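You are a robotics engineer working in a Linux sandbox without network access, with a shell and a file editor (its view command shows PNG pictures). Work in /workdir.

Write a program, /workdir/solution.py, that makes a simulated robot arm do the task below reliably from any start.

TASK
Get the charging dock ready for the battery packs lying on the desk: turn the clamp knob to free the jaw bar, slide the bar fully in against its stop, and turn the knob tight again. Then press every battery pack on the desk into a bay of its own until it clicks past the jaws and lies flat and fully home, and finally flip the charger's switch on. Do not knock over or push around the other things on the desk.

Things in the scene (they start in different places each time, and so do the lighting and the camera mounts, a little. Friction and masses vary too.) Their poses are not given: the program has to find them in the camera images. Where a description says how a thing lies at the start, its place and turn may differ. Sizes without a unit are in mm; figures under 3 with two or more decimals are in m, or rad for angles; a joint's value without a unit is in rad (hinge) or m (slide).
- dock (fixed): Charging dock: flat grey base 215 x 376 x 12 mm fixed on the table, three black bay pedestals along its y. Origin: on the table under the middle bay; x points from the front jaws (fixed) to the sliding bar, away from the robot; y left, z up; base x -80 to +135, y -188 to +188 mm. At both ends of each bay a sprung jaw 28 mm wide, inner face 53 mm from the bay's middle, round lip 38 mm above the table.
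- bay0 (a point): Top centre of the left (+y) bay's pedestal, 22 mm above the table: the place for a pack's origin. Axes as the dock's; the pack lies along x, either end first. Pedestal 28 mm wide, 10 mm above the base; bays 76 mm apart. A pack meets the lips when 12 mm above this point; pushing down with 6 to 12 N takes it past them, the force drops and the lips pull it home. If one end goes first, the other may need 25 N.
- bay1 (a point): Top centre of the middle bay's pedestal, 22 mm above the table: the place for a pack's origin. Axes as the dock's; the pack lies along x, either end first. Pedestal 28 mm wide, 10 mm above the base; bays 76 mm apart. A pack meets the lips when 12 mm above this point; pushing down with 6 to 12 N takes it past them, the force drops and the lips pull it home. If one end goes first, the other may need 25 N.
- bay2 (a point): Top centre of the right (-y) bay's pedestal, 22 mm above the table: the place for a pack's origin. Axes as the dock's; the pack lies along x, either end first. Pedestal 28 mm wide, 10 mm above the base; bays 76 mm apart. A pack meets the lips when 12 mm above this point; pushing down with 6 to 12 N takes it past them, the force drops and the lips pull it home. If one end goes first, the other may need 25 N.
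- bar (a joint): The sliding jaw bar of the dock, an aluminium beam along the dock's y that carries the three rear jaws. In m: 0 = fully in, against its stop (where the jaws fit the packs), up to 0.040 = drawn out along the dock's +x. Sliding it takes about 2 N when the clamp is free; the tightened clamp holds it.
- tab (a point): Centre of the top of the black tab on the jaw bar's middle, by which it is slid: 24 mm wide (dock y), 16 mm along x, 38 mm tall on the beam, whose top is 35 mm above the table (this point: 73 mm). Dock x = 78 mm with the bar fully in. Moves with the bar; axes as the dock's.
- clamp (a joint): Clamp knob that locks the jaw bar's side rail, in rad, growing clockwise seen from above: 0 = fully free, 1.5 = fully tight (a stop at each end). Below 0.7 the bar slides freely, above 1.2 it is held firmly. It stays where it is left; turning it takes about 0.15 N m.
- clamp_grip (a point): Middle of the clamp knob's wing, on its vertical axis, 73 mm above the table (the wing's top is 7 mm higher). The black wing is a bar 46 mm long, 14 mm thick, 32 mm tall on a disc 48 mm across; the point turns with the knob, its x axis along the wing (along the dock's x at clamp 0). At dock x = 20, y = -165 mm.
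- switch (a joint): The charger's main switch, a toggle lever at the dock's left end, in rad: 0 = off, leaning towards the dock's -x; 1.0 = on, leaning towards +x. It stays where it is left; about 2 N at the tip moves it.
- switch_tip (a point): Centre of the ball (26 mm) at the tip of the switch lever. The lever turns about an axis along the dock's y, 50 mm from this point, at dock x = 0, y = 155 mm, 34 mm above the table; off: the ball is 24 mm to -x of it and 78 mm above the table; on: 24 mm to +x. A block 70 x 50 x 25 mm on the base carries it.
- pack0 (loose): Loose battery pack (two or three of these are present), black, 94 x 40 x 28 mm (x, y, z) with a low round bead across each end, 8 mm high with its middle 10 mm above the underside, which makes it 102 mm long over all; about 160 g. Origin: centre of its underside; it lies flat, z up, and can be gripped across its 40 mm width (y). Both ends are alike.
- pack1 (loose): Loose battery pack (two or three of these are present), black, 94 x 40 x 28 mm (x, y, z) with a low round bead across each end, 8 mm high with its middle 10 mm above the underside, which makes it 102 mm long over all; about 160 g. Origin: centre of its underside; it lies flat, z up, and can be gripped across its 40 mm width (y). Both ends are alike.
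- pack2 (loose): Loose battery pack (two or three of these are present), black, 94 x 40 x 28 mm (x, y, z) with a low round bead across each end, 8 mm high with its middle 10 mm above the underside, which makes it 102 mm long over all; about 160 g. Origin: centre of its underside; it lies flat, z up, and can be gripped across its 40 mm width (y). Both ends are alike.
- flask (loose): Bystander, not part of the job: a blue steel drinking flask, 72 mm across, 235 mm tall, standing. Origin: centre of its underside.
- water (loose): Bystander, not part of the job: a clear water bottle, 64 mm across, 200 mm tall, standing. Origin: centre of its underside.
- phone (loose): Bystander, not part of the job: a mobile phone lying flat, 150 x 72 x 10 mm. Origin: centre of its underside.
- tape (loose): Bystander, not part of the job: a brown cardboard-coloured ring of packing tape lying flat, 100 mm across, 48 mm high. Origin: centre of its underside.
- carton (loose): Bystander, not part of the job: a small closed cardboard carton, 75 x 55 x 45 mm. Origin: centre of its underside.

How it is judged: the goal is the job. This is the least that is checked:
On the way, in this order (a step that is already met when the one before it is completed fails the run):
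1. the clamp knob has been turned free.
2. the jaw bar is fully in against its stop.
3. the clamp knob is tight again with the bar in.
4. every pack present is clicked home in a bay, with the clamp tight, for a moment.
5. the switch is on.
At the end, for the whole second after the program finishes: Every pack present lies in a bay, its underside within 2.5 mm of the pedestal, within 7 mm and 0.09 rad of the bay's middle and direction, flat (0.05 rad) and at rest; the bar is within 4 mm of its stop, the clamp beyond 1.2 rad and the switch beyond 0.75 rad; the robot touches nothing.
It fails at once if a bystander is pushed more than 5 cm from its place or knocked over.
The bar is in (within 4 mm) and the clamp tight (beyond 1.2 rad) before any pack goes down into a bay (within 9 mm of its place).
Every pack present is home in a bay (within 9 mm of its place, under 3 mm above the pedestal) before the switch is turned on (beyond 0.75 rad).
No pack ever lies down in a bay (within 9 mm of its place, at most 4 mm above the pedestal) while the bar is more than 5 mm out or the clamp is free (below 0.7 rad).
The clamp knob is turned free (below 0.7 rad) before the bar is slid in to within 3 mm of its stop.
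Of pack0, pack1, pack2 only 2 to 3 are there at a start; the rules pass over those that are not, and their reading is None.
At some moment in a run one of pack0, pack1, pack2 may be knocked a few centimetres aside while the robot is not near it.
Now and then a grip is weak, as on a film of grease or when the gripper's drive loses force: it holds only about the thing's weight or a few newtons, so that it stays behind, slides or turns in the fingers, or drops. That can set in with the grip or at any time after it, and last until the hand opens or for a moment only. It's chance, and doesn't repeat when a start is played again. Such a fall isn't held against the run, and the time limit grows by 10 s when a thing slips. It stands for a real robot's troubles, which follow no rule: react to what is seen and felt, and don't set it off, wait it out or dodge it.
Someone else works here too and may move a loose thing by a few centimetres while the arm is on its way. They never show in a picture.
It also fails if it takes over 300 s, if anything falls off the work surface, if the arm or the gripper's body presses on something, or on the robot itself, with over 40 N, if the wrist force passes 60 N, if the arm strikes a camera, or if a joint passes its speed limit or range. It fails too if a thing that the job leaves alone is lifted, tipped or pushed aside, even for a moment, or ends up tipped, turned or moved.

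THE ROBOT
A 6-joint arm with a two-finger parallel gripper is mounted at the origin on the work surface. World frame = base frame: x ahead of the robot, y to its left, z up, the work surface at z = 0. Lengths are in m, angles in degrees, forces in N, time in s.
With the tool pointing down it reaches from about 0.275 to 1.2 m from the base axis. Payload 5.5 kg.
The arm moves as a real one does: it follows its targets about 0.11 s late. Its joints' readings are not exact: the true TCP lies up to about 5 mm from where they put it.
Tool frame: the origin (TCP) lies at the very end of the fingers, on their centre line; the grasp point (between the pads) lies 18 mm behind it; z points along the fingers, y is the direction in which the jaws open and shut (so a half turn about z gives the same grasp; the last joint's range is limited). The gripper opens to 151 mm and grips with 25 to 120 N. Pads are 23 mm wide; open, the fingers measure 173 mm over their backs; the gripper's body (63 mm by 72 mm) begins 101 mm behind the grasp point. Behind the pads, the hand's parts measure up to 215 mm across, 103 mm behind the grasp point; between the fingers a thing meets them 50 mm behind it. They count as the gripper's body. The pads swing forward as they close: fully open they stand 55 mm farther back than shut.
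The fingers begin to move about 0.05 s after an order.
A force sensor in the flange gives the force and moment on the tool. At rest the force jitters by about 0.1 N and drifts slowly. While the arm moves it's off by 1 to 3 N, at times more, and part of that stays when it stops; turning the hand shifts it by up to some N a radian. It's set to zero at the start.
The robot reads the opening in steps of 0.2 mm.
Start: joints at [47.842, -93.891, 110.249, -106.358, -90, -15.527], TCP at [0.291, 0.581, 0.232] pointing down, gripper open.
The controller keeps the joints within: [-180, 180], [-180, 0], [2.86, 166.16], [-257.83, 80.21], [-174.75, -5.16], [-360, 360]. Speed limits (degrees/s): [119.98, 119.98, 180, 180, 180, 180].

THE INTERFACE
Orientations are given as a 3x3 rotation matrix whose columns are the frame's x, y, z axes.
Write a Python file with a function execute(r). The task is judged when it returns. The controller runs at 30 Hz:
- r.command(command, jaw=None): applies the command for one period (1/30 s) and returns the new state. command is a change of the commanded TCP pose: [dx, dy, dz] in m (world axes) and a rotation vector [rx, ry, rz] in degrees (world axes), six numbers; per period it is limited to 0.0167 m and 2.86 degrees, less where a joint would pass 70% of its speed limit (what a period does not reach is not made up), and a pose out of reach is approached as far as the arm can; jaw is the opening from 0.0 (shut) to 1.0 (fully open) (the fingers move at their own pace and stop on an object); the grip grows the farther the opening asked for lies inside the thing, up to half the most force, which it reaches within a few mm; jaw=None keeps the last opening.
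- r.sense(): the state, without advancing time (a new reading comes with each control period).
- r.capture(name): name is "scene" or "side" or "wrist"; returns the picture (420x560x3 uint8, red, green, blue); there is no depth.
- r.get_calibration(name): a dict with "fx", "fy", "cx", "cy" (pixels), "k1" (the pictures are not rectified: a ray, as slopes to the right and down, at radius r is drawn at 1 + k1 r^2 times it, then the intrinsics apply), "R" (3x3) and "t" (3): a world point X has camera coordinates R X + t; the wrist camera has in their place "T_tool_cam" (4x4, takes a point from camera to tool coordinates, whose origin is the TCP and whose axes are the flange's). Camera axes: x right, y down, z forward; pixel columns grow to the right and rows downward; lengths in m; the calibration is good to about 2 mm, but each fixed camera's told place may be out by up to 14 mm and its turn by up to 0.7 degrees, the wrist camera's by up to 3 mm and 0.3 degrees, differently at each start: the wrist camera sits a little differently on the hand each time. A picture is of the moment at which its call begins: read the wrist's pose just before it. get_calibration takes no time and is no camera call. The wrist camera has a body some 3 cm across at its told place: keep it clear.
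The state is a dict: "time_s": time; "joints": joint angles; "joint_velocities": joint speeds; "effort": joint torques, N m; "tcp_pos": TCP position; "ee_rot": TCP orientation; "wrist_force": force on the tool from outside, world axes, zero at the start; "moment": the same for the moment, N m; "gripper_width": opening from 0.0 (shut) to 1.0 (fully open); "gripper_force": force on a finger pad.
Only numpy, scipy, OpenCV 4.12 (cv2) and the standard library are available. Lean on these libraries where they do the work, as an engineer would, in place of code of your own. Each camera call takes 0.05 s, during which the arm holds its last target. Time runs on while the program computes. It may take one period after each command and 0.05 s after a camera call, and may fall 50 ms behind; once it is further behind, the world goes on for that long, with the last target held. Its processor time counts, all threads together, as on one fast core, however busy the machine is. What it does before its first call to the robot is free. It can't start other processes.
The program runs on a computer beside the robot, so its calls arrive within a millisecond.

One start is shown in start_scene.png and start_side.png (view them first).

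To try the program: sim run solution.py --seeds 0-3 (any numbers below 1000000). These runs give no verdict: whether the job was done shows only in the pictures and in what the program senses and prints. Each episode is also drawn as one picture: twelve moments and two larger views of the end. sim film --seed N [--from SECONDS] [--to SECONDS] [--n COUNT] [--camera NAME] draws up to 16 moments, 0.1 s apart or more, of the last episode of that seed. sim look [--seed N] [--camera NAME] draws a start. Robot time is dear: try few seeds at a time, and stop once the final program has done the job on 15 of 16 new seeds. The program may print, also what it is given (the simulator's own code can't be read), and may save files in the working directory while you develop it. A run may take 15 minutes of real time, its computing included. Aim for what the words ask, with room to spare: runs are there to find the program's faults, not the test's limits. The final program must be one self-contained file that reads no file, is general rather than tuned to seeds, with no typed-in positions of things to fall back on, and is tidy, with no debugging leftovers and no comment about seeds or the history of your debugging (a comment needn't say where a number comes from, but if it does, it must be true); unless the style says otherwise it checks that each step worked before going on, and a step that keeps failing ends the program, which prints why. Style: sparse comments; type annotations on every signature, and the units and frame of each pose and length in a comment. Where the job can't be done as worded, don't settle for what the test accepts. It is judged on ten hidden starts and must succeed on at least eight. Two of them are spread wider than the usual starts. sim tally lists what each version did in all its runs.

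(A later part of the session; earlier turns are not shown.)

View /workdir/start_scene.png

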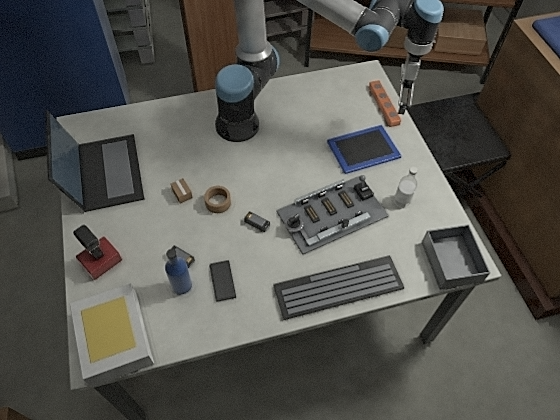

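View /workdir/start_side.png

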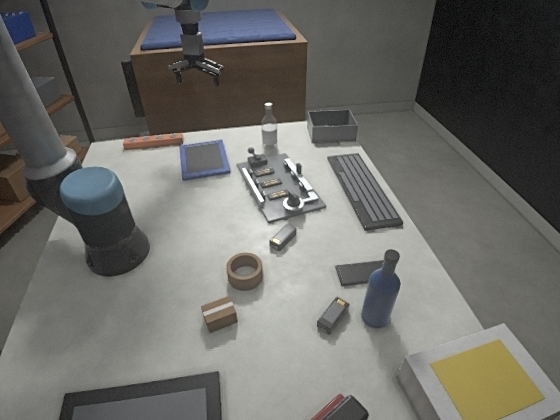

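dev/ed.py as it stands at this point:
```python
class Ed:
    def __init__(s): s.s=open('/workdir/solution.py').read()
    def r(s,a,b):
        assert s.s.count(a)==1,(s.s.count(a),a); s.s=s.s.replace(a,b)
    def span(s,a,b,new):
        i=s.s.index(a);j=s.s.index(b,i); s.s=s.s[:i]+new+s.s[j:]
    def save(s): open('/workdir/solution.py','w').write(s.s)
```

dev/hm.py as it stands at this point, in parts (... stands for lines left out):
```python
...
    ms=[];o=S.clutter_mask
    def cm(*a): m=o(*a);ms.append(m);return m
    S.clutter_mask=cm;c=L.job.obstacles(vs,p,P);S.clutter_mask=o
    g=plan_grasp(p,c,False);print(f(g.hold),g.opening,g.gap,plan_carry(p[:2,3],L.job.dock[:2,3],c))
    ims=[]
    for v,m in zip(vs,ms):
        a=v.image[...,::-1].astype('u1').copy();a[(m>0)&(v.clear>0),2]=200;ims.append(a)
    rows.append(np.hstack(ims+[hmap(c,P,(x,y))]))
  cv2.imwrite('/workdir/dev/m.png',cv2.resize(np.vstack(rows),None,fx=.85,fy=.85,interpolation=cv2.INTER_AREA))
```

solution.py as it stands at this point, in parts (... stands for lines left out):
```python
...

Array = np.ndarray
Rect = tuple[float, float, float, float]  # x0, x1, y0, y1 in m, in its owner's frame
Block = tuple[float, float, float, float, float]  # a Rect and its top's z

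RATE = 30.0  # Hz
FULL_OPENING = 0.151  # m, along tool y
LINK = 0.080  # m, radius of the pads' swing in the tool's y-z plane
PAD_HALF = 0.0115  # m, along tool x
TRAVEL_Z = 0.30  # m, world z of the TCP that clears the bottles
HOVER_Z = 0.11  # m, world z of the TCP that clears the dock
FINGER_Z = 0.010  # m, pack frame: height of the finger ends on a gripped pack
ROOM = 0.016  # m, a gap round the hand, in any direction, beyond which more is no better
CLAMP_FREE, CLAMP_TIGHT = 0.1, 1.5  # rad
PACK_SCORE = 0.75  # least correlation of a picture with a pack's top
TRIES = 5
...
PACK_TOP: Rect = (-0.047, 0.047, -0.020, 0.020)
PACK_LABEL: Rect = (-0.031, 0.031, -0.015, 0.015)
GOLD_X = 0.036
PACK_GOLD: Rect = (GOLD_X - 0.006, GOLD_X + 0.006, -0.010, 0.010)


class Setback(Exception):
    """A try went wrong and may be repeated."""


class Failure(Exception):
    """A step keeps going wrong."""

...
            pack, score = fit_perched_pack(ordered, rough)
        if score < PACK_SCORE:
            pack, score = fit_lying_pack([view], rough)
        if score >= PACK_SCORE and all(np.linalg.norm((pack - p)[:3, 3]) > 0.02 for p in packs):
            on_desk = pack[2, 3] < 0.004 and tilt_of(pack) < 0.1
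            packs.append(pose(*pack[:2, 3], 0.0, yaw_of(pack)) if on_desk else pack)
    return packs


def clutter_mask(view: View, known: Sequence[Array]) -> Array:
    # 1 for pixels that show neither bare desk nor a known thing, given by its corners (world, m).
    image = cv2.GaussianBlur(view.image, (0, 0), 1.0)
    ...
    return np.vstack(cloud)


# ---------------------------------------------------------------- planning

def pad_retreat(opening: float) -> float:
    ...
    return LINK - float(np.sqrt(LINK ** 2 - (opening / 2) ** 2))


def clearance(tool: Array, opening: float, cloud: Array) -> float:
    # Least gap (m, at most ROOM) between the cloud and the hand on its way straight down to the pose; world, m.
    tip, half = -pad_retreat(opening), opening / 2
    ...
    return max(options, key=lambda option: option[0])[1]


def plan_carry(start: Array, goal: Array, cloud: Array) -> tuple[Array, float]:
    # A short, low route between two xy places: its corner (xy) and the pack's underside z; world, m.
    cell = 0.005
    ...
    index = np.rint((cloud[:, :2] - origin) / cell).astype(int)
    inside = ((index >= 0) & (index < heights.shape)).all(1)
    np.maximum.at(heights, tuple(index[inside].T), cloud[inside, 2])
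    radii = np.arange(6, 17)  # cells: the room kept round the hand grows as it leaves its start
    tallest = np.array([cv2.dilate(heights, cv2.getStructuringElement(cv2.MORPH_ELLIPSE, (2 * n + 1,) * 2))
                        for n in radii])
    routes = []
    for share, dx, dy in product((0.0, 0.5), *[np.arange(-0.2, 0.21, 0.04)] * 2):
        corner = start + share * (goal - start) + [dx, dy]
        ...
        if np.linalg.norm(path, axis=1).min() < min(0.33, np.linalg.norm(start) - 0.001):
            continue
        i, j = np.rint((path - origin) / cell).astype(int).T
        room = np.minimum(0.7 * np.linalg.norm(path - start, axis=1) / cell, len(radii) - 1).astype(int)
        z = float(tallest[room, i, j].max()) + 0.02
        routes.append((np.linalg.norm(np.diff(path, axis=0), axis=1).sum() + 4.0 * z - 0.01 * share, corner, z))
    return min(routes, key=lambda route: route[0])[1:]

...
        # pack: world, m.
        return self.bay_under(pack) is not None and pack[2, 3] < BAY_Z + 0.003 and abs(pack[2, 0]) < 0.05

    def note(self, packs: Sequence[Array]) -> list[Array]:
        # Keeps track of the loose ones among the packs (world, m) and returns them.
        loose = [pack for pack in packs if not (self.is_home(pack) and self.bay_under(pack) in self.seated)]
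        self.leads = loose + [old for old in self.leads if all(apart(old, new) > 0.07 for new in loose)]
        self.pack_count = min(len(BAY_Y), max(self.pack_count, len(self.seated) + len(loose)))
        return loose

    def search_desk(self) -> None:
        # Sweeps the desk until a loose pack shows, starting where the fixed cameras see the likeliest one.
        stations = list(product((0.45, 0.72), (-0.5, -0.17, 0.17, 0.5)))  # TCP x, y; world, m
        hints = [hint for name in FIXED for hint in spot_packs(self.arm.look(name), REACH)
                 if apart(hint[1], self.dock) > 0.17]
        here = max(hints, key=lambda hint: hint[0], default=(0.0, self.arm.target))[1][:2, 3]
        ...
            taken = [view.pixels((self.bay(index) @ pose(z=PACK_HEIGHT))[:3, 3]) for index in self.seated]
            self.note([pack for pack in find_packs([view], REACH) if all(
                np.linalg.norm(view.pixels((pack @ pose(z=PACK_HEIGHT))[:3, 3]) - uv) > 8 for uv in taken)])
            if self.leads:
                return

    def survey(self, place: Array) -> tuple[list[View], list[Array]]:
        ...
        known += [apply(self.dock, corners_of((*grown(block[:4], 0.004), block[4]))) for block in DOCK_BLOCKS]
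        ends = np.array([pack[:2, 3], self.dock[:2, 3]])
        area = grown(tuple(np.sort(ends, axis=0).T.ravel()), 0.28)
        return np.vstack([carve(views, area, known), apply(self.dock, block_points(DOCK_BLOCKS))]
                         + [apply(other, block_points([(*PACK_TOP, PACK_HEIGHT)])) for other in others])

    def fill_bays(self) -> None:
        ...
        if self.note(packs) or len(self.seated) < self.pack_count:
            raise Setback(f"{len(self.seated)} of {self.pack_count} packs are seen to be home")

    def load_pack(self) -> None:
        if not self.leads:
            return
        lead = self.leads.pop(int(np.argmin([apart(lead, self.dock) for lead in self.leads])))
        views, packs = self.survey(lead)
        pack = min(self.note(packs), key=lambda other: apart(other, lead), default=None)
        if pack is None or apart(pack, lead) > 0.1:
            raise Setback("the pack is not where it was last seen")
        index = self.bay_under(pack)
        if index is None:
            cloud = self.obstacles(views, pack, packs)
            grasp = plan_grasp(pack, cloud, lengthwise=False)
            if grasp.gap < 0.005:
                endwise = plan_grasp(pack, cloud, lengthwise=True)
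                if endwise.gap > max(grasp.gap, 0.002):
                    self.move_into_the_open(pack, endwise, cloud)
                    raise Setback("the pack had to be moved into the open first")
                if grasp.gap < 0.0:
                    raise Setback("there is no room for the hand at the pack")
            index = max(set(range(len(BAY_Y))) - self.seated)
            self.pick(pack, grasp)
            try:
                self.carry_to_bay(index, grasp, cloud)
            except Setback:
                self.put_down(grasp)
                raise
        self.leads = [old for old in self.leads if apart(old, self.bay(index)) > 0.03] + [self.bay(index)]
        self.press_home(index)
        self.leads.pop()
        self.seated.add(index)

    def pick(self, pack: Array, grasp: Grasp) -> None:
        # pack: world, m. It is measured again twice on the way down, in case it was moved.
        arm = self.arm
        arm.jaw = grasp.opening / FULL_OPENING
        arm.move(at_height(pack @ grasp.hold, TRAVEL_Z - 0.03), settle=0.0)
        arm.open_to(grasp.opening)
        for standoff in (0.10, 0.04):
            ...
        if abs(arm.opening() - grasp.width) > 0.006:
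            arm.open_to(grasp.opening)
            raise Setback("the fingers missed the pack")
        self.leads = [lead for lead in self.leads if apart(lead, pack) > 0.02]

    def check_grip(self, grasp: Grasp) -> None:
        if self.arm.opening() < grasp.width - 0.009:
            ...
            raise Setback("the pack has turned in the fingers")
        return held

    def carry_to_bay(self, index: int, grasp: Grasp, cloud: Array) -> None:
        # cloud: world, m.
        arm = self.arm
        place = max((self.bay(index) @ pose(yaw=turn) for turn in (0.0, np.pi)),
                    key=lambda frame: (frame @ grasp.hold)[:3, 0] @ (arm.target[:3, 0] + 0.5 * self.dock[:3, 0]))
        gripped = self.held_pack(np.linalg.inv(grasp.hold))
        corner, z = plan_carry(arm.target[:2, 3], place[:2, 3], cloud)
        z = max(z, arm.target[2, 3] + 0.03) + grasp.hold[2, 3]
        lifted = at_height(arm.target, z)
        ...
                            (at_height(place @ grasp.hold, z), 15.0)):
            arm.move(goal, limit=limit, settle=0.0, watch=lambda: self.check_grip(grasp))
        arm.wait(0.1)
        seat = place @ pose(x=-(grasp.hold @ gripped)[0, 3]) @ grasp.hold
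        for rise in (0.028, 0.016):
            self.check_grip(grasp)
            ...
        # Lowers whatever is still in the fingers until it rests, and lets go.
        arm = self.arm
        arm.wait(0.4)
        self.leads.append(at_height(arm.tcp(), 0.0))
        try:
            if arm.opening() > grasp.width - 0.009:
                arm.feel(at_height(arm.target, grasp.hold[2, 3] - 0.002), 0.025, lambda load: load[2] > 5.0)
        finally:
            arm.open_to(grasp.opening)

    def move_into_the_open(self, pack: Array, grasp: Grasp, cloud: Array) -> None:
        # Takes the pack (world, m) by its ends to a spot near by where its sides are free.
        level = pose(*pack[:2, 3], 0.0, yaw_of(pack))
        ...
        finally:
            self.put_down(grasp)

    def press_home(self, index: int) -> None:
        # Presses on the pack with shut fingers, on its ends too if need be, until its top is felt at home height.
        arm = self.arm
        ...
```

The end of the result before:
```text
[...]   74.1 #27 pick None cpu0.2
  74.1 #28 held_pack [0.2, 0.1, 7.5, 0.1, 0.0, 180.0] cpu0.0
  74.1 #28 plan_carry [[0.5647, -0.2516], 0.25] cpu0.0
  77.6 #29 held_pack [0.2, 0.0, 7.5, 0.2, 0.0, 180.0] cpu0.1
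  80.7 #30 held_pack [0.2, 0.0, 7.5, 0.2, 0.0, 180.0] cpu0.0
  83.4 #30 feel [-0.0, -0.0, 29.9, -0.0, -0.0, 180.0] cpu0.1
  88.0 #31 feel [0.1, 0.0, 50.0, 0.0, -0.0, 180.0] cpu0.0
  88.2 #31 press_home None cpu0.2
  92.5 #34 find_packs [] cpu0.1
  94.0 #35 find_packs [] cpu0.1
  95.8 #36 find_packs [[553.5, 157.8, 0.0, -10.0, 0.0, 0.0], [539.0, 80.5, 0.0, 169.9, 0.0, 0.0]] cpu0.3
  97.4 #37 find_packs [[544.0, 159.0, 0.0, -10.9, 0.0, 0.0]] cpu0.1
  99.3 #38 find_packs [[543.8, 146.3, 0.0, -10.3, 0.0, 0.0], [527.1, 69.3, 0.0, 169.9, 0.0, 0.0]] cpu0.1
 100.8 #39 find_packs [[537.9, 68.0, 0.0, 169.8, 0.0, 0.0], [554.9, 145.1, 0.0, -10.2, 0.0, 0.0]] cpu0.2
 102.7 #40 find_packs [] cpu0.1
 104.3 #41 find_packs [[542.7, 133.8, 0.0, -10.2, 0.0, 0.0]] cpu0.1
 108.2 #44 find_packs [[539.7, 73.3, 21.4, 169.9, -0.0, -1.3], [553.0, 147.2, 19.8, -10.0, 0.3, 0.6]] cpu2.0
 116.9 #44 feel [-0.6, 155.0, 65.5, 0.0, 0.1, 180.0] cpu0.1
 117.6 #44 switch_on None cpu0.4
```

```bash
cd /workdir/dev; export OPENBLAS_NUM_THREADS=1; python3 hm.py 59832 16 90679 34 93148 25 76967 25
```

View /workdir/dev/m.png

```text
[[470.2, -508.4, 0.0, 31.1, 0.0, 0.0], [418.0, -314.8, 0.0, 37.3, 0.0, 0.0], [616.8, -242.2, 0.0, -141.9, 0.0, 0.0]]
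[0.0, 0.0, 7.5, 0.0, 0.0, 180.0] 0.056 -0.020508198318421524 (array([ 0.49797027, -0.35481372]), 0.09999999821186066)
[[392.2, -336.5, 0.0, -137.4, 0.0, 0.0]]
[-16.0, 0.0, 7.5, 180.0, 0.0, 180.0] 0.056 -0.01978894772982536 (array([ 0.42947765, -0.08836161]), 0.27)
[[450.1, -278.8, 0.0, -107.5, 0.0, 0.0]]
[0.0, 0.0, 7.5, 180.0, 0.0, 180.0] 0.056 -0.021154535752868887 (array([ 0.49007571, -0.27884487]), 0.09999999821186066)
[[496.6, -329.8, 0.0, -54.5, 0.0, 0.0]]
[0.0, 0.0, 7.5, 0.0, 0.0, 180.0] 0.056 0.016 (array([ 0.56507785, -0.25135546]), 0.25000000417232515)
```

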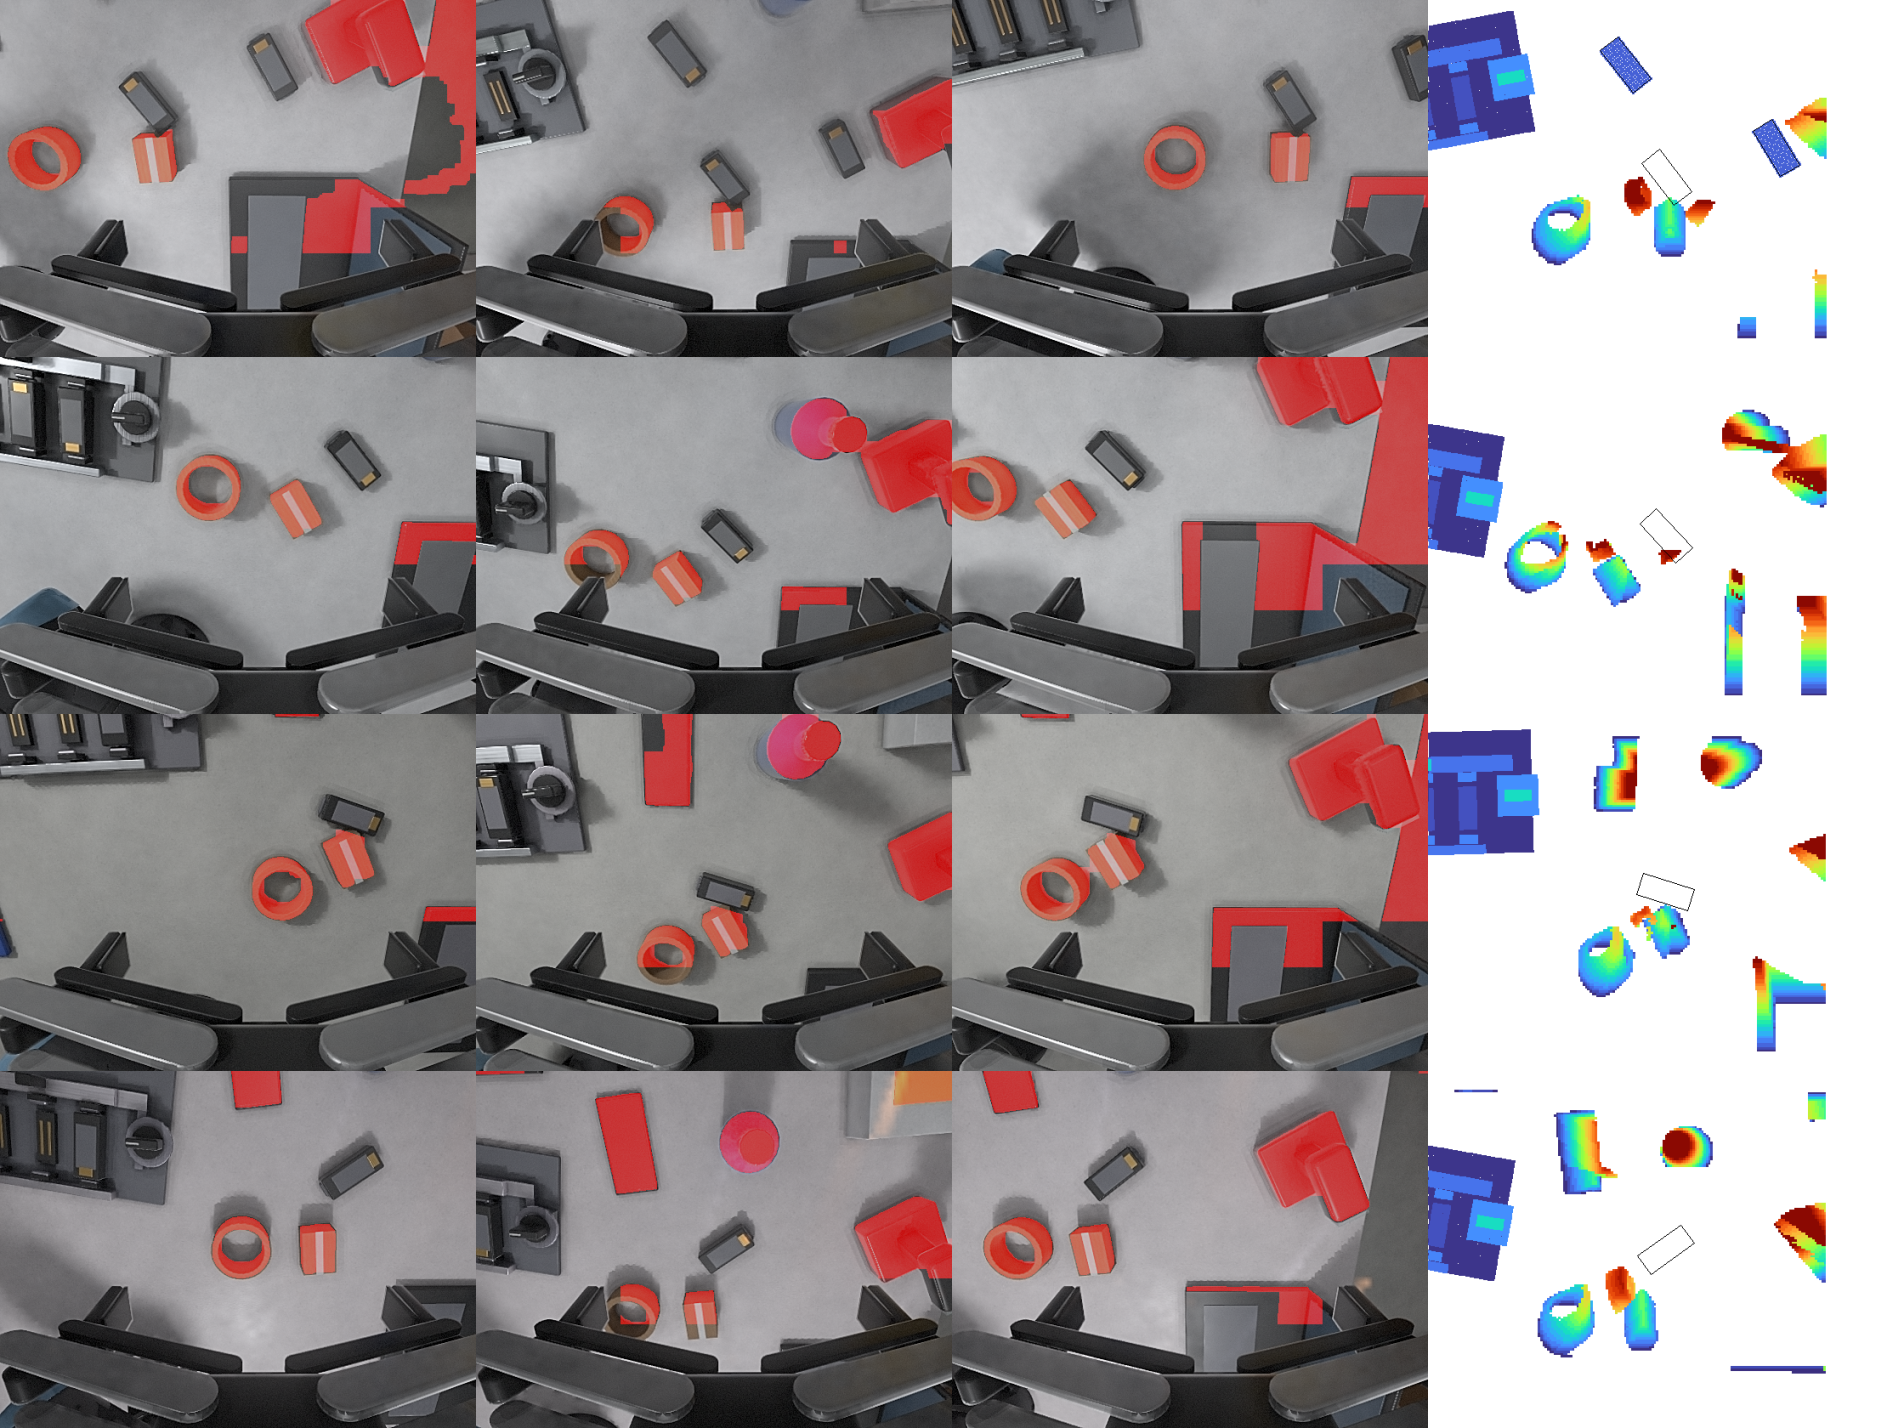

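```bash
cd /workdir/dev; export OPENBLAS_NUM_THREADS=1; python3 - <<'E'
from ed import Ed
e=Ed()
e.span("def clutter_mask(","# ---------------------------------------------------------------- planning",'''def colour_masks(view: View) -> dict[str, Array]:
    # Pixels sorted by how they differ from the bare desk.
    image = cv2.GaussianBlur(view.image, (0, 0), 0.8)
    visible = view.clear > 0.5
    shade = image / np.median(image[visible & (view.grey > np.percentile(view.grey[visible], 60))], axis=0)
    red, green, blue = cv2.split(shade / (shade.max(-1, keepdims=True) + 0.05))
    masks = {"brown": (red - blue > 0.2) & (green > 0.55 * red), "red": (red - blue > 0.2) & (green <= 0.55 * red),
             "blue": blue - red > 0.18, "dark": shade.max(-1) < 0.42}
    return {name: mask.astype(np.uint8) for name, mask in masks.items()}


def disc(radius: float) -> Array:
    # radius: grid cells.
    offsets = np.arange(-int(radius), int(radius) + 1)
    return (np.hypot(offsets[:, None], offsets) <= radius).astype(np.uint8)


def flask_points(close: Sequence[View], far: Sequence[View]) -> Array:
    # Points in the flask, put where its outline best covers the blue in the views; world, m.
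    step, match, seen, seen_close = 0.003, 0.0, 0.0, 0.0
    for view, weight in [(view, 1.0) for view in close] + [(view, 0.25) for view in far]:
        blue = colour_masks(view)["blue"] * view.clear
        for z, radius in FLASK_SLICES:
            kernel = disc(radius / step) / disc(radius / step).sum() / len(FLASK_SLICES)
            inside, clear = (cv2.filter2D(a, -1, kernel) for a in view.warp(grid(REACH, z, step), blue, view.clear))
            match, seen = match + weight * inside, seen + weight * clear
            seen_close = seen_close + (weight == 1.0) * clear
    merit = match / np.maximum(seen, 0.5)
    best = np.unravel_index(merit.argmax(), merit.shape)
    if merit[best] < 0.4:
        return np.empty((0, 3))
    margin = 0.003 if seen_close[best] > 0.9 else 0.025
    heights, radii = np.transpose(FLASK_OUTLINE)
    rings = [apply(pose(yaw=yaw), np.array([[share * (np.interp(z, heights, radii) + margin), 0.0, z]
                                            for z in np.linspace(0.005, heights[-1], 24) for share in (0.4, 1.0)]))
             for yaw in np.radians(np.arange(0, 360, 8))]
    return np.vstack(rings) + grid(REACH, 0.0, step)[best]


def corners_of(block: Block) -> Array:
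    # m, in the block's frame.
    return np.array(list(product(block[:2], block[2:4], (0.0, block[4]))))


def clutter_points(views: Sequence[View], area: Rect, known: Sequence[Array]) -> Array:
    # Points in the space that no view shows to be empty, but for the known things, which are given by
    # their corners. Brown things (tape, carton) and dark ones (phone, keyboard) are low. World, m.
    step, layers = 0.003, []
    for view in views:
        masks = colour_masks(view)
        hidden = np.zeros_like(masks["dark"])
        for corners in known:
            cv2.fillConvexPoly(hidden, cv2.convexHull(np.rint(view.pixels(corners)).astype(np.int32)), 1)
        for name, mask in masks.items():
            mask = cv2.morphologyEx(mask & (1 - hidden), cv2.MORPH_OPEN, disc(1.5))
            masks[name] = cv2.morphologyEx(mask, cv2.MORPH_CLOSE, disc(9))
        filled = np.maximum.reduce([*masks.values(), hidden])
        layers.append(np.dstack([1 - filled, masks["brown"], masks["dark"], masks["red"]]) * view.clear[..., None])

    def level(z: float) -> Array:
        # The share of each view's pixel that is [bare, brown, dark, red], summed, on the plane at world z (m).
        points = grid(area, z, step)
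        return np.moveaxis(sum(view.warp(points, layer)[0] for view, layer in zip(views, layers)), -1, 0)

    def columns(footprint: Array, heights: Sequence[float]) -> list[Array]:
        solid = ndimage.binary_dilation(ndimage.binary_opening(footprint, np.ones((2, 2))))
        return [grid(area, z, step)[solid] for z in heights]

    bare, brown, dark, red = level(0.008)
    bare_above, brown_above, _, _ = level(0.043)
    cloud = columns((bare < 1.5) & (bare_above < 0.5) & (brown > 0.5) & (brown_above > 0.5), (0.01, 0.022, 0.035, 0.048))
    cloud += columns((bare < 0.5) & (dark > 0.5), (0.01, 0.022))
    tall = (bare < 0.5) & (red > 0.5)
    for z in np.arange(0.01, 0.22, 0.015):
        if tall.any():
            bare, _, dark, red = level(z)
            tall = ndimage.binary_dilation(tall, iterations=3) & (bare < 0.5) & (red + dark > 0.5)
            cloud += columns(tall, [z])
    return np.vstack(cloud)


''')
e.r("class Setback(","class Setback(") 
e.r('''0.010, 0.010)


class Setback''','''0.010, 0.010)

# Flask frame, m: (z, radius).
FLASK_OUTLINE = ((0.0, 0.036), (0.170, 0.036), (0.205, 0.018), (0.235, 0.018))
FLASK_SLICES = ((0.110, 0.036), (0.150, 0.036), (0.200, 0.014))


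class Setback''')
e.span("def clearance(","def plan_carry(",'''def hand_parts(opening: float) -> list[Part]:
    # Fingers, links, body, wrist and camera at this opening; tool frame, m.
    tip, half = -pad_retreat(opening), opening / 2
    return [(-0.013, 0.013, half + 0.011, tip - 0.040, tip + 0.003),
            (-0.015, 0.015, half + 0.024, tip - 0.065, tip - 0.036),
            (-0.022, 0.022, half + 0.033, -0.160, tip - 0.055),
            (-0.036, 0.036, 0.042, -0.230, -0.115), (-0.050, 0.050, 0.050, -0.400, -0.215),
            (0.0, 0.120, 0.026, -0.300, -0.200)]


def clearance(frame: Array, parts: Sequence[Part], cloud: Array) -> float:
    # Least gap (m, at most ROOM) between the cloud and the parts of a thing at this pose; world, m.
    close = cloud[np.linalg.norm(cloud[:, :2] - frame[:2, 3], axis=1) < 0.15 + 0.25 * tilt_of(frame)]
    local = apply(np.linalg.inv(frame), close)
    gap = ROOM
    for x0, x1, y, z0, z1 in parts:
        outside = np.maximum(np.array([x0, -y, z0]) - local, local - [x1, y, z1])
        distance = np.linalg.norm(np.maximum(outside, 0.0), axis=1) + np.minimum(outside.max(1), 0.0)
        gap = min(gap, float(distance.min(initial=ROOM)))
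    return gap


@dataclass
class Grasp:
    hold: Array  # TCP pose in the pack's frame, m
    width: float  # m, the pack's size along tool y
    opening: float  # m, along tool y, on the way in and out
    cost: float  # m, how much gap its drawbacks are worth
    gap: float = 0.0  # m, from the hand to the nearest other thing


def side_grasps(shifts: Sequence[float], slants: Sequence[float] = (0.0,), height: float = FINGER_Z) -> list[Grasp]:
    # Grips across the width. Pack frame: shifts along x and the finger ends' z in m, slants about y in rad.
    return [Grasp(pose(shift, 0.0, height, pitch=slant) @ tool_down(0.0, 0.0, -pad_retreat(PACK_WIDTH), turn),
                  PACK_WIDTH, 0.056 - snug, 0.4 * abs(shift) + 0.3 * snug + 0.02 * abs(slant))
            for shift, slant, snug, turn in product(shifts, slants, (0.0, 0.008), (0.0, np.pi))]


LOADING_GRASPS = side_grasps((0.0, -0.016, 0.016))
CLEARING_GRASPS = side_grasps((0.0, -0.018, 0.018, -0.033, 0.033), (0.0, -0.3, 0.3), 0.015) + [
    Grasp(tool_down(0.0, y, 0.004 - pad_retreat(PACK_LENGTH), turn), PACK_LENGTH, 0.112, 0.4 * abs(y))
    for y, turn in product((0.0, -0.007, 0.007), (-np.pi / 2, np.pi / 2))]


def plan_grasp(pack: Array, grasps: Sequence[Grasp], cloud: Array) -> Grasp:
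    # The grip with the most room for its drawbacks; pack and cloud: world, m.
    cloud = cloud[np.linalg.norm(cloud[:, :2] - pack[:2, 3], axis=1) < 0.19 + 0.25 * tilt_of(pack)]
    options = [replace(grasp, gap=clearance(pack @ grasp.hold, hand_parts(grasp.opening), cloud)) for grasp in grasps]
    return max(options, key=lambda grasp: grasp.gap - grasp.cost * (0.2 if grasp.gap < SAFE_GAP else 1.0)
               + 0.02 * (grasp.gap >= SAFE_GAP) - 0.0005 * abs(yaw_of(pack @ grasp.hold)))


def plan_free_spot(pack: Array, grasp: Grasp, cloud: Array) -> Array | None:
    # A pose on the desk near by where the pack can be set down and gripped by its sides; world, m.
    level = pose(*pack[:2, 3], 0.0, yaw_of(pack))
    body = [(-PACK_LENGTH / 2, PACK_LENGTH / 2, PACK_WIDTH / 2, 0.0, 0.1)]
    for reach in (0.035, 0.06, 0.1, 0.15, 0.2, 0.25):
        spots = []
        for bearing in np.radians(np.arange(0, 360, 30)):
            spot = pose(reach * np.cos(bearing), reach * np.sin(bearing)) @ level
            gap = clearance(spot, body, cloud)
            if gap > 0.01 and 0.33 < np.linalg.norm(spot[:2, 3]) < 0.85:
                gap = min(gap, clearance(spot @ grasp.hold, hand_parts(grasp.opening), cloud),
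                          plan_grasp(spot, LOADING_GRASPS[:2], cloud).gap)
                spots.append((gap, spot))
        gap, spot = max(spots, key=lambda option: option[0], default=(0.0, level))
        if gap > 0.01:
            return spot
    return None


''')
e.r("Block = tuple[float, float, float, float, float]  # a Rect and its top's z\n","Block = tuple[float, float, float, float, float]  # a Rect and its top's z\nPart = tuple[float, float, float, float, float]  # x0, x1, half width in y, z0, z1 in m, in its owner's frame\n")
e.r("CLAMP_FREE, CLAMP_TIGHT =","SAFE_GAP = 0.005  # m, the gap round the hand that covers the errors of sight and motion\nCLAMP_FREE, CLAMP_TIGHT =")
e.r("PAD_HALF = 0.0115","PAD_HALF = 0.012")
e.r("all(np.linalg.norm((pack - p)[:3, 3]) > 0.02 for p in packs)","all(apart(pack, p) > 0.035 or pack[2, 3] > p[2, 3] + 0.025 > 0.04 for p in packs)")
e.span("    def note(","    def search_desk",'''    def note(self, packs: Sequence[Array]) -> list[Array]:
        # Keeps track of the loose ones among the packs (world, m) and returns them.
        loose = [pack for pack in packs if pack[2, 3] > BAY_Z + 0.02
                 or all(apart(pack, self.bay(index)) > 0.028 for index in self.seated)]
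        for pack in sorted(loose, key=lambda other: apart(other, self.dock)):
            if all(apart(pack, lead) > 0.038 for lead in self.leads):
                self.leads.append(pack)
        self.pack_count = min(len(BAY_Y), max(self.pack_count, len(self.seated) + len(loose)))
        return loose

''')
e.span("            taken = [","            if self.leads:\n","            self.note(find_packs([view], REACH))\n")
e.r('''        return np.vstack([carve(views, area, known), apply(self.dock, block_points(DOCK_BLOCKS))]
''','''        return np.vstack([clutter_points(views, area, known), flask_points(views, [self.arm.look(n) for n in FIXED]),
                          apply(self.dock, block_points(DOCK_BLOCKS))]
''')
e.span("    def load_pack(","    def pick(",'''    def load_pack(self) -> None:
        # Deals with the first lead; while a pack is being handled, that lead follows it.
        if not self.leads:
            return
        views, packs = self.survey(self.leads[0])
        lead = self.leads.pop(0)
        pack = min(self.note(packs), key=lambda other: apart(other, lead), default=None)
        if pack is None or apart(pack, lead) > 0.1:
            return
        self.leads = [pack] + [other for other in self.leads if apart(other, pack) > 0.038]
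        index = self.bay_under(pack)
        if index is None:
            cloud = self.obstacles(views, pack, packs)
            grasp = plan_grasp(pack, LOADING_GRASPS, cloud)
            if grasp.gap < SAFE_GAP:
                other = plan_grasp(pack, CLEARING_GRASPS, cloud)
                spot = plan_free_spot(pack, other, cloud) if other.gap > max(grasp.gap, 0.0) + 0.001 else None
                if spot is not None:
                    self.move_into_the_open(pack, other, spot, cloud)
                    raise Setback("the pack had to be moved into the open first")
                if grasp.gap < 0.001:
                    self.leads.append(self.leads.pop(0))
                    raise Setback("there is no room for the hand at the pack")
            index = max(set(range(len(BAY_Y))) - self.seated)
            self.pick(pack, grasp)
            try:
                self.carry_to_bay(index, grasp, cloud)
            except Setback:
                self.put_down(grasp)
                raise
        self.leads[0] = self.bay(index)
        self.press_home(index)
        self.leads.pop(0)
        self.seated.add(index)

''')
e.r("        self.leads = [lead for lead in self.leads if apart(lead, pack) > 0.02]\n","")
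e.r("        self.leads.append(at_height(arm.tcp(), 0.0))\n","        self.leads[0] = at_height(arm.tcp(), 0.0)\n")
e.span("        corner, z = plan_carry(arm","        seat = place",'''        self.carry(place, grasp, cloud)
''')
e.r("    def carry_to_bay(",'''    def carry(self, place: Array, grasp: Grasp, cloud: Array) -> None:
        # Brings the gripped pack to above the place; place and cloud: world, m.
        arm = self.arm
        pack = arm.target @ np.linalg.inv(grasp.hold)
        corner, z = plan_carry(pack[:2, 3], place[:2, 3], cloud)
        z = max(z, pack[2, 3] + 0.03) + 0.055 * tilt_of(pack)
        lifted = at_height(pack, z)
        for goal, speed, limit in ((lifted, 0.12, 30.0), (pose(*(corner - pack[:2, 3])) @ lifted, 0.22, 15.0),
                                   (at_height(place, z), 0.22, 15.0)):
            arm.move(goal @ grasp.hold, speed, limit, settle=0.0, watch=lambda: self.check_grip(grasp))
        arm.wait(0.15)

    def carry_to_bay(''')
e.span("    def move_into_the_open(","    def press_home",'''    def move_into_the_open(self, pack: Array, grasp: Grasp, spot: Array, cloud: Array) -> None:
        # pack, spot, cloud: world, m.
        self.pick(pack, grasp)
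        try:
            self.carry(spot, grasp, cloud)
            self.arm.move(pose(z=0.015) @ spot @ grasp.hold, speed=0.08, limit=8.0, settle=0.0)
        finally:
            self.put_down(grasp)

''')
e.span("    radii = np.arange(6, 17)","    routes = []",'''    radii = np.arange(6, 18)  # cells: the room kept round the hand grows away from the route's ends
    tallest = np.array([cv2.dilate(heights, disc(radius)) for radius in radii])
''')
e.r('''        room = np.minimum(0.7 * np.linalg.norm(path - start, axis=1) / cell, len(radii) - 1).astype(int)
        z = float(tallest[room, i, j].max()) + 0.02
''','''        away = np.minimum(np.linalg.norm(path - start, axis=1), 0.04 + np.linalg.norm(path - goal, axis=1))
        room = np.minimum(0.8 * away / cell, len(radii) - 1).astype(int)
        z = max(float(tallest[room, i, j].max()), 0.048) + 0.018
''')
e.save()
E
sed -i 's/plan_grasp(p,c,False)/plan_grasp(p,LOADING_GRASPS,c)/' hm.py
python3 - <<'E'
s=open('hm.py').read()
a=s.index("    ms=[];o=");b=s.index("    rows.append")
s=s[:a]+'''    far=[L.v(0),L.v(1)];it=iter(far);L.job.arm.look=lambda n:next(it)
    t=time.time();c=L.job.obstacles(vs,p,P);print('t',time.time()-t,len(c))
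    fl=flask_points(vs,far);print('flask',fl.mean(0),np.ptp(fl[:,0]),[flask_points([v],far).mean(0)[:2].round(3) for v in vs],flask_points([],far).mean(0) if 0 else '')
    for G in (LOADING_GRASPS,CLEARING_GRASPS):
        g=plan_grasp(p,G,c);print(f(g.hold),g.opening,g.gap)
    sp=plan_free_spot(p,g,c);print(f(sp),plan_carry(p[:2,3],sp[:2,3],c),plan_carry(p[:2,3],L.job.dock[:2,3],c),time.time()-t)
    ims=[]
    for v in vs:
        a=v.image[...,::-1].astype('u1').copy()
        for q,col in ((c[c[:,2]==.048][::3],(0,255,0)),(fl[1::2][::3],(0,0,255))):
            for u in v.pixels(q): cv2.circle(a,tuple(np.rint(u).astype(int)),0,col)
        ims.append(a)
    P=P+[sp]
'''+s[b:]
open('hm.py','w').write(s)
E
python3 hm.py 59832 16 90679 34 93148 25 76967 25 22496 18
```

View /workdir/dev/m.png

```text
[[470.2, -508.4, 0.0, 31.1, 0.0, 0.0], [418.0, -314.8, 0.0, 37.3, 0.0, 0.0], [616.8, -242.2, 0.0, -141.9, 0.0, 0.0]]
t 1.5138576030731201 28257
flask [ 0.253  -0.6585  0.12  ] 0.1218514070658493 [array([ 0.253, -0.659]), array([ 0.736, -0.383]), array([ 0.736, -0.383])] 
[0.0, 0.0, 7.5, 0.0, 0.0, 180.0] 0.056 0.013526952365218376
[0.0, 0.0, 12.5, 0.0, 0.0, 180.0] 0.056 0.014600525666035537
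[453.0, -314.8, 0.0, 37.3, 0.0, 0.0] (array([ 0.43547027, -0.31481372]), 0.066) (array([ 0.48200998, -0.01783098]), 0.06600000041723252) 4.132757902145386
[[392.2, -336.5, 0.0, -137.4, 0.0, 0.0]]
t 1.5109081268310547 36332
flask [ 0.232  -0.6555  0.12  ] 0.1218514070658493 [array([ 0.595, -0.415]), array([ 0.586, -0.424]), array([ 0.232, -0.656])] 
[0.0, 0.0, 7.5, 180.0, 0.0, 180.0] 0.056 0.016
[0.0, 0.0, 12.5, 180.0, 0.0, 180.0] 0.056 0.016
[427.2, -336.5, 0.0, -137.4, 0.0, 0.0] (array([ 0.40973254, -0.33645925]), 0.066) (array([ 0.42947765, -0.08836161]), 0.09799999821186066) 4.119161605834961
[[450.1, -278.8, 0.0, -107.5, 0.0, 0.0]]
t 1.587817668914795 27297
flask [ 0.694  -0.3465  0.12  ] 0.1218514070658493 [array([ 0.682, -0.355]), array([ 0.694, -0.346]), array([ 0.682, -0.355])] 
[-16.0, 0.0, 7.5, 180.0, 0.0, 180.0] 0.056 0.000519690943367547
[0.0, 7.0, -14.4, 90.0, 0.0, 180.0] 0.112 0.0159830044723603
[480.4, -261.3, 0.0, -107.5, 0.0, 0.0] (array([ 0.46523116, -0.27009487]), 0.06600000041723252) (array([0.52346159, 0.05393459]), 0.06600000041723252) 4.3188395500183105
[[496.6, -329.8, 0.0, -54.5, 0.0, 0.0]]
t 1.3717498779296875 32741
flask [ 0.682  -0.3345  0.12  ] 0.07790499796013317 [array([ 0.664, -0.361]), array([ 0.682, -0.335]), array([ 0.664, -0.361])] 
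[0.0, 0.0, 7.5, 0.0, 0.0, 180.0] 0.056 0.016
[0.0, 0.0, -14.4, 90.0, 0.0, 180.0] 0.112 0.016
[531.6, -329.8, 0.0, -54.5, 0.0, 0.0] (array([ 0.51411472, -0.32981603]), 0.066) (array([ 0.40507785, -0.01135546]), 0.06600000041723252) 3.644817352294922
[[621.9, -246.1, 0.0, 177.9, 0.0, 0.0], [411.6, -490.7, 0.0, -47.8, 0.0, 0.0], [519.4, -369.4, 0.0, -152.4, 0.0, 0.0]]
t 1.0709748268127441 27462
flask [ 0.676  -0.3315  0.12  ] 0.07790499796013317 [array([ 0.67 , -0.337]), array([ 0.676, -0.328]), array([ 0.688, -0.341])] 
[16.0, 0.0, 7.5, 180.0, 0.0, 180.0] 0.056 0.016
[0.0, -7.0, -14.4, -90.0, 0.0, 180.0] 0.112 0.01589850667224557
[639.4, -215.8, 0.0, 177.9, 0.0, 0.0] (array([ 0.63062629, -0.23097218]), 0.066) (array([ 0.59943296, -0.08111131]), 0.09799999821186066) 3.710672378540039
```

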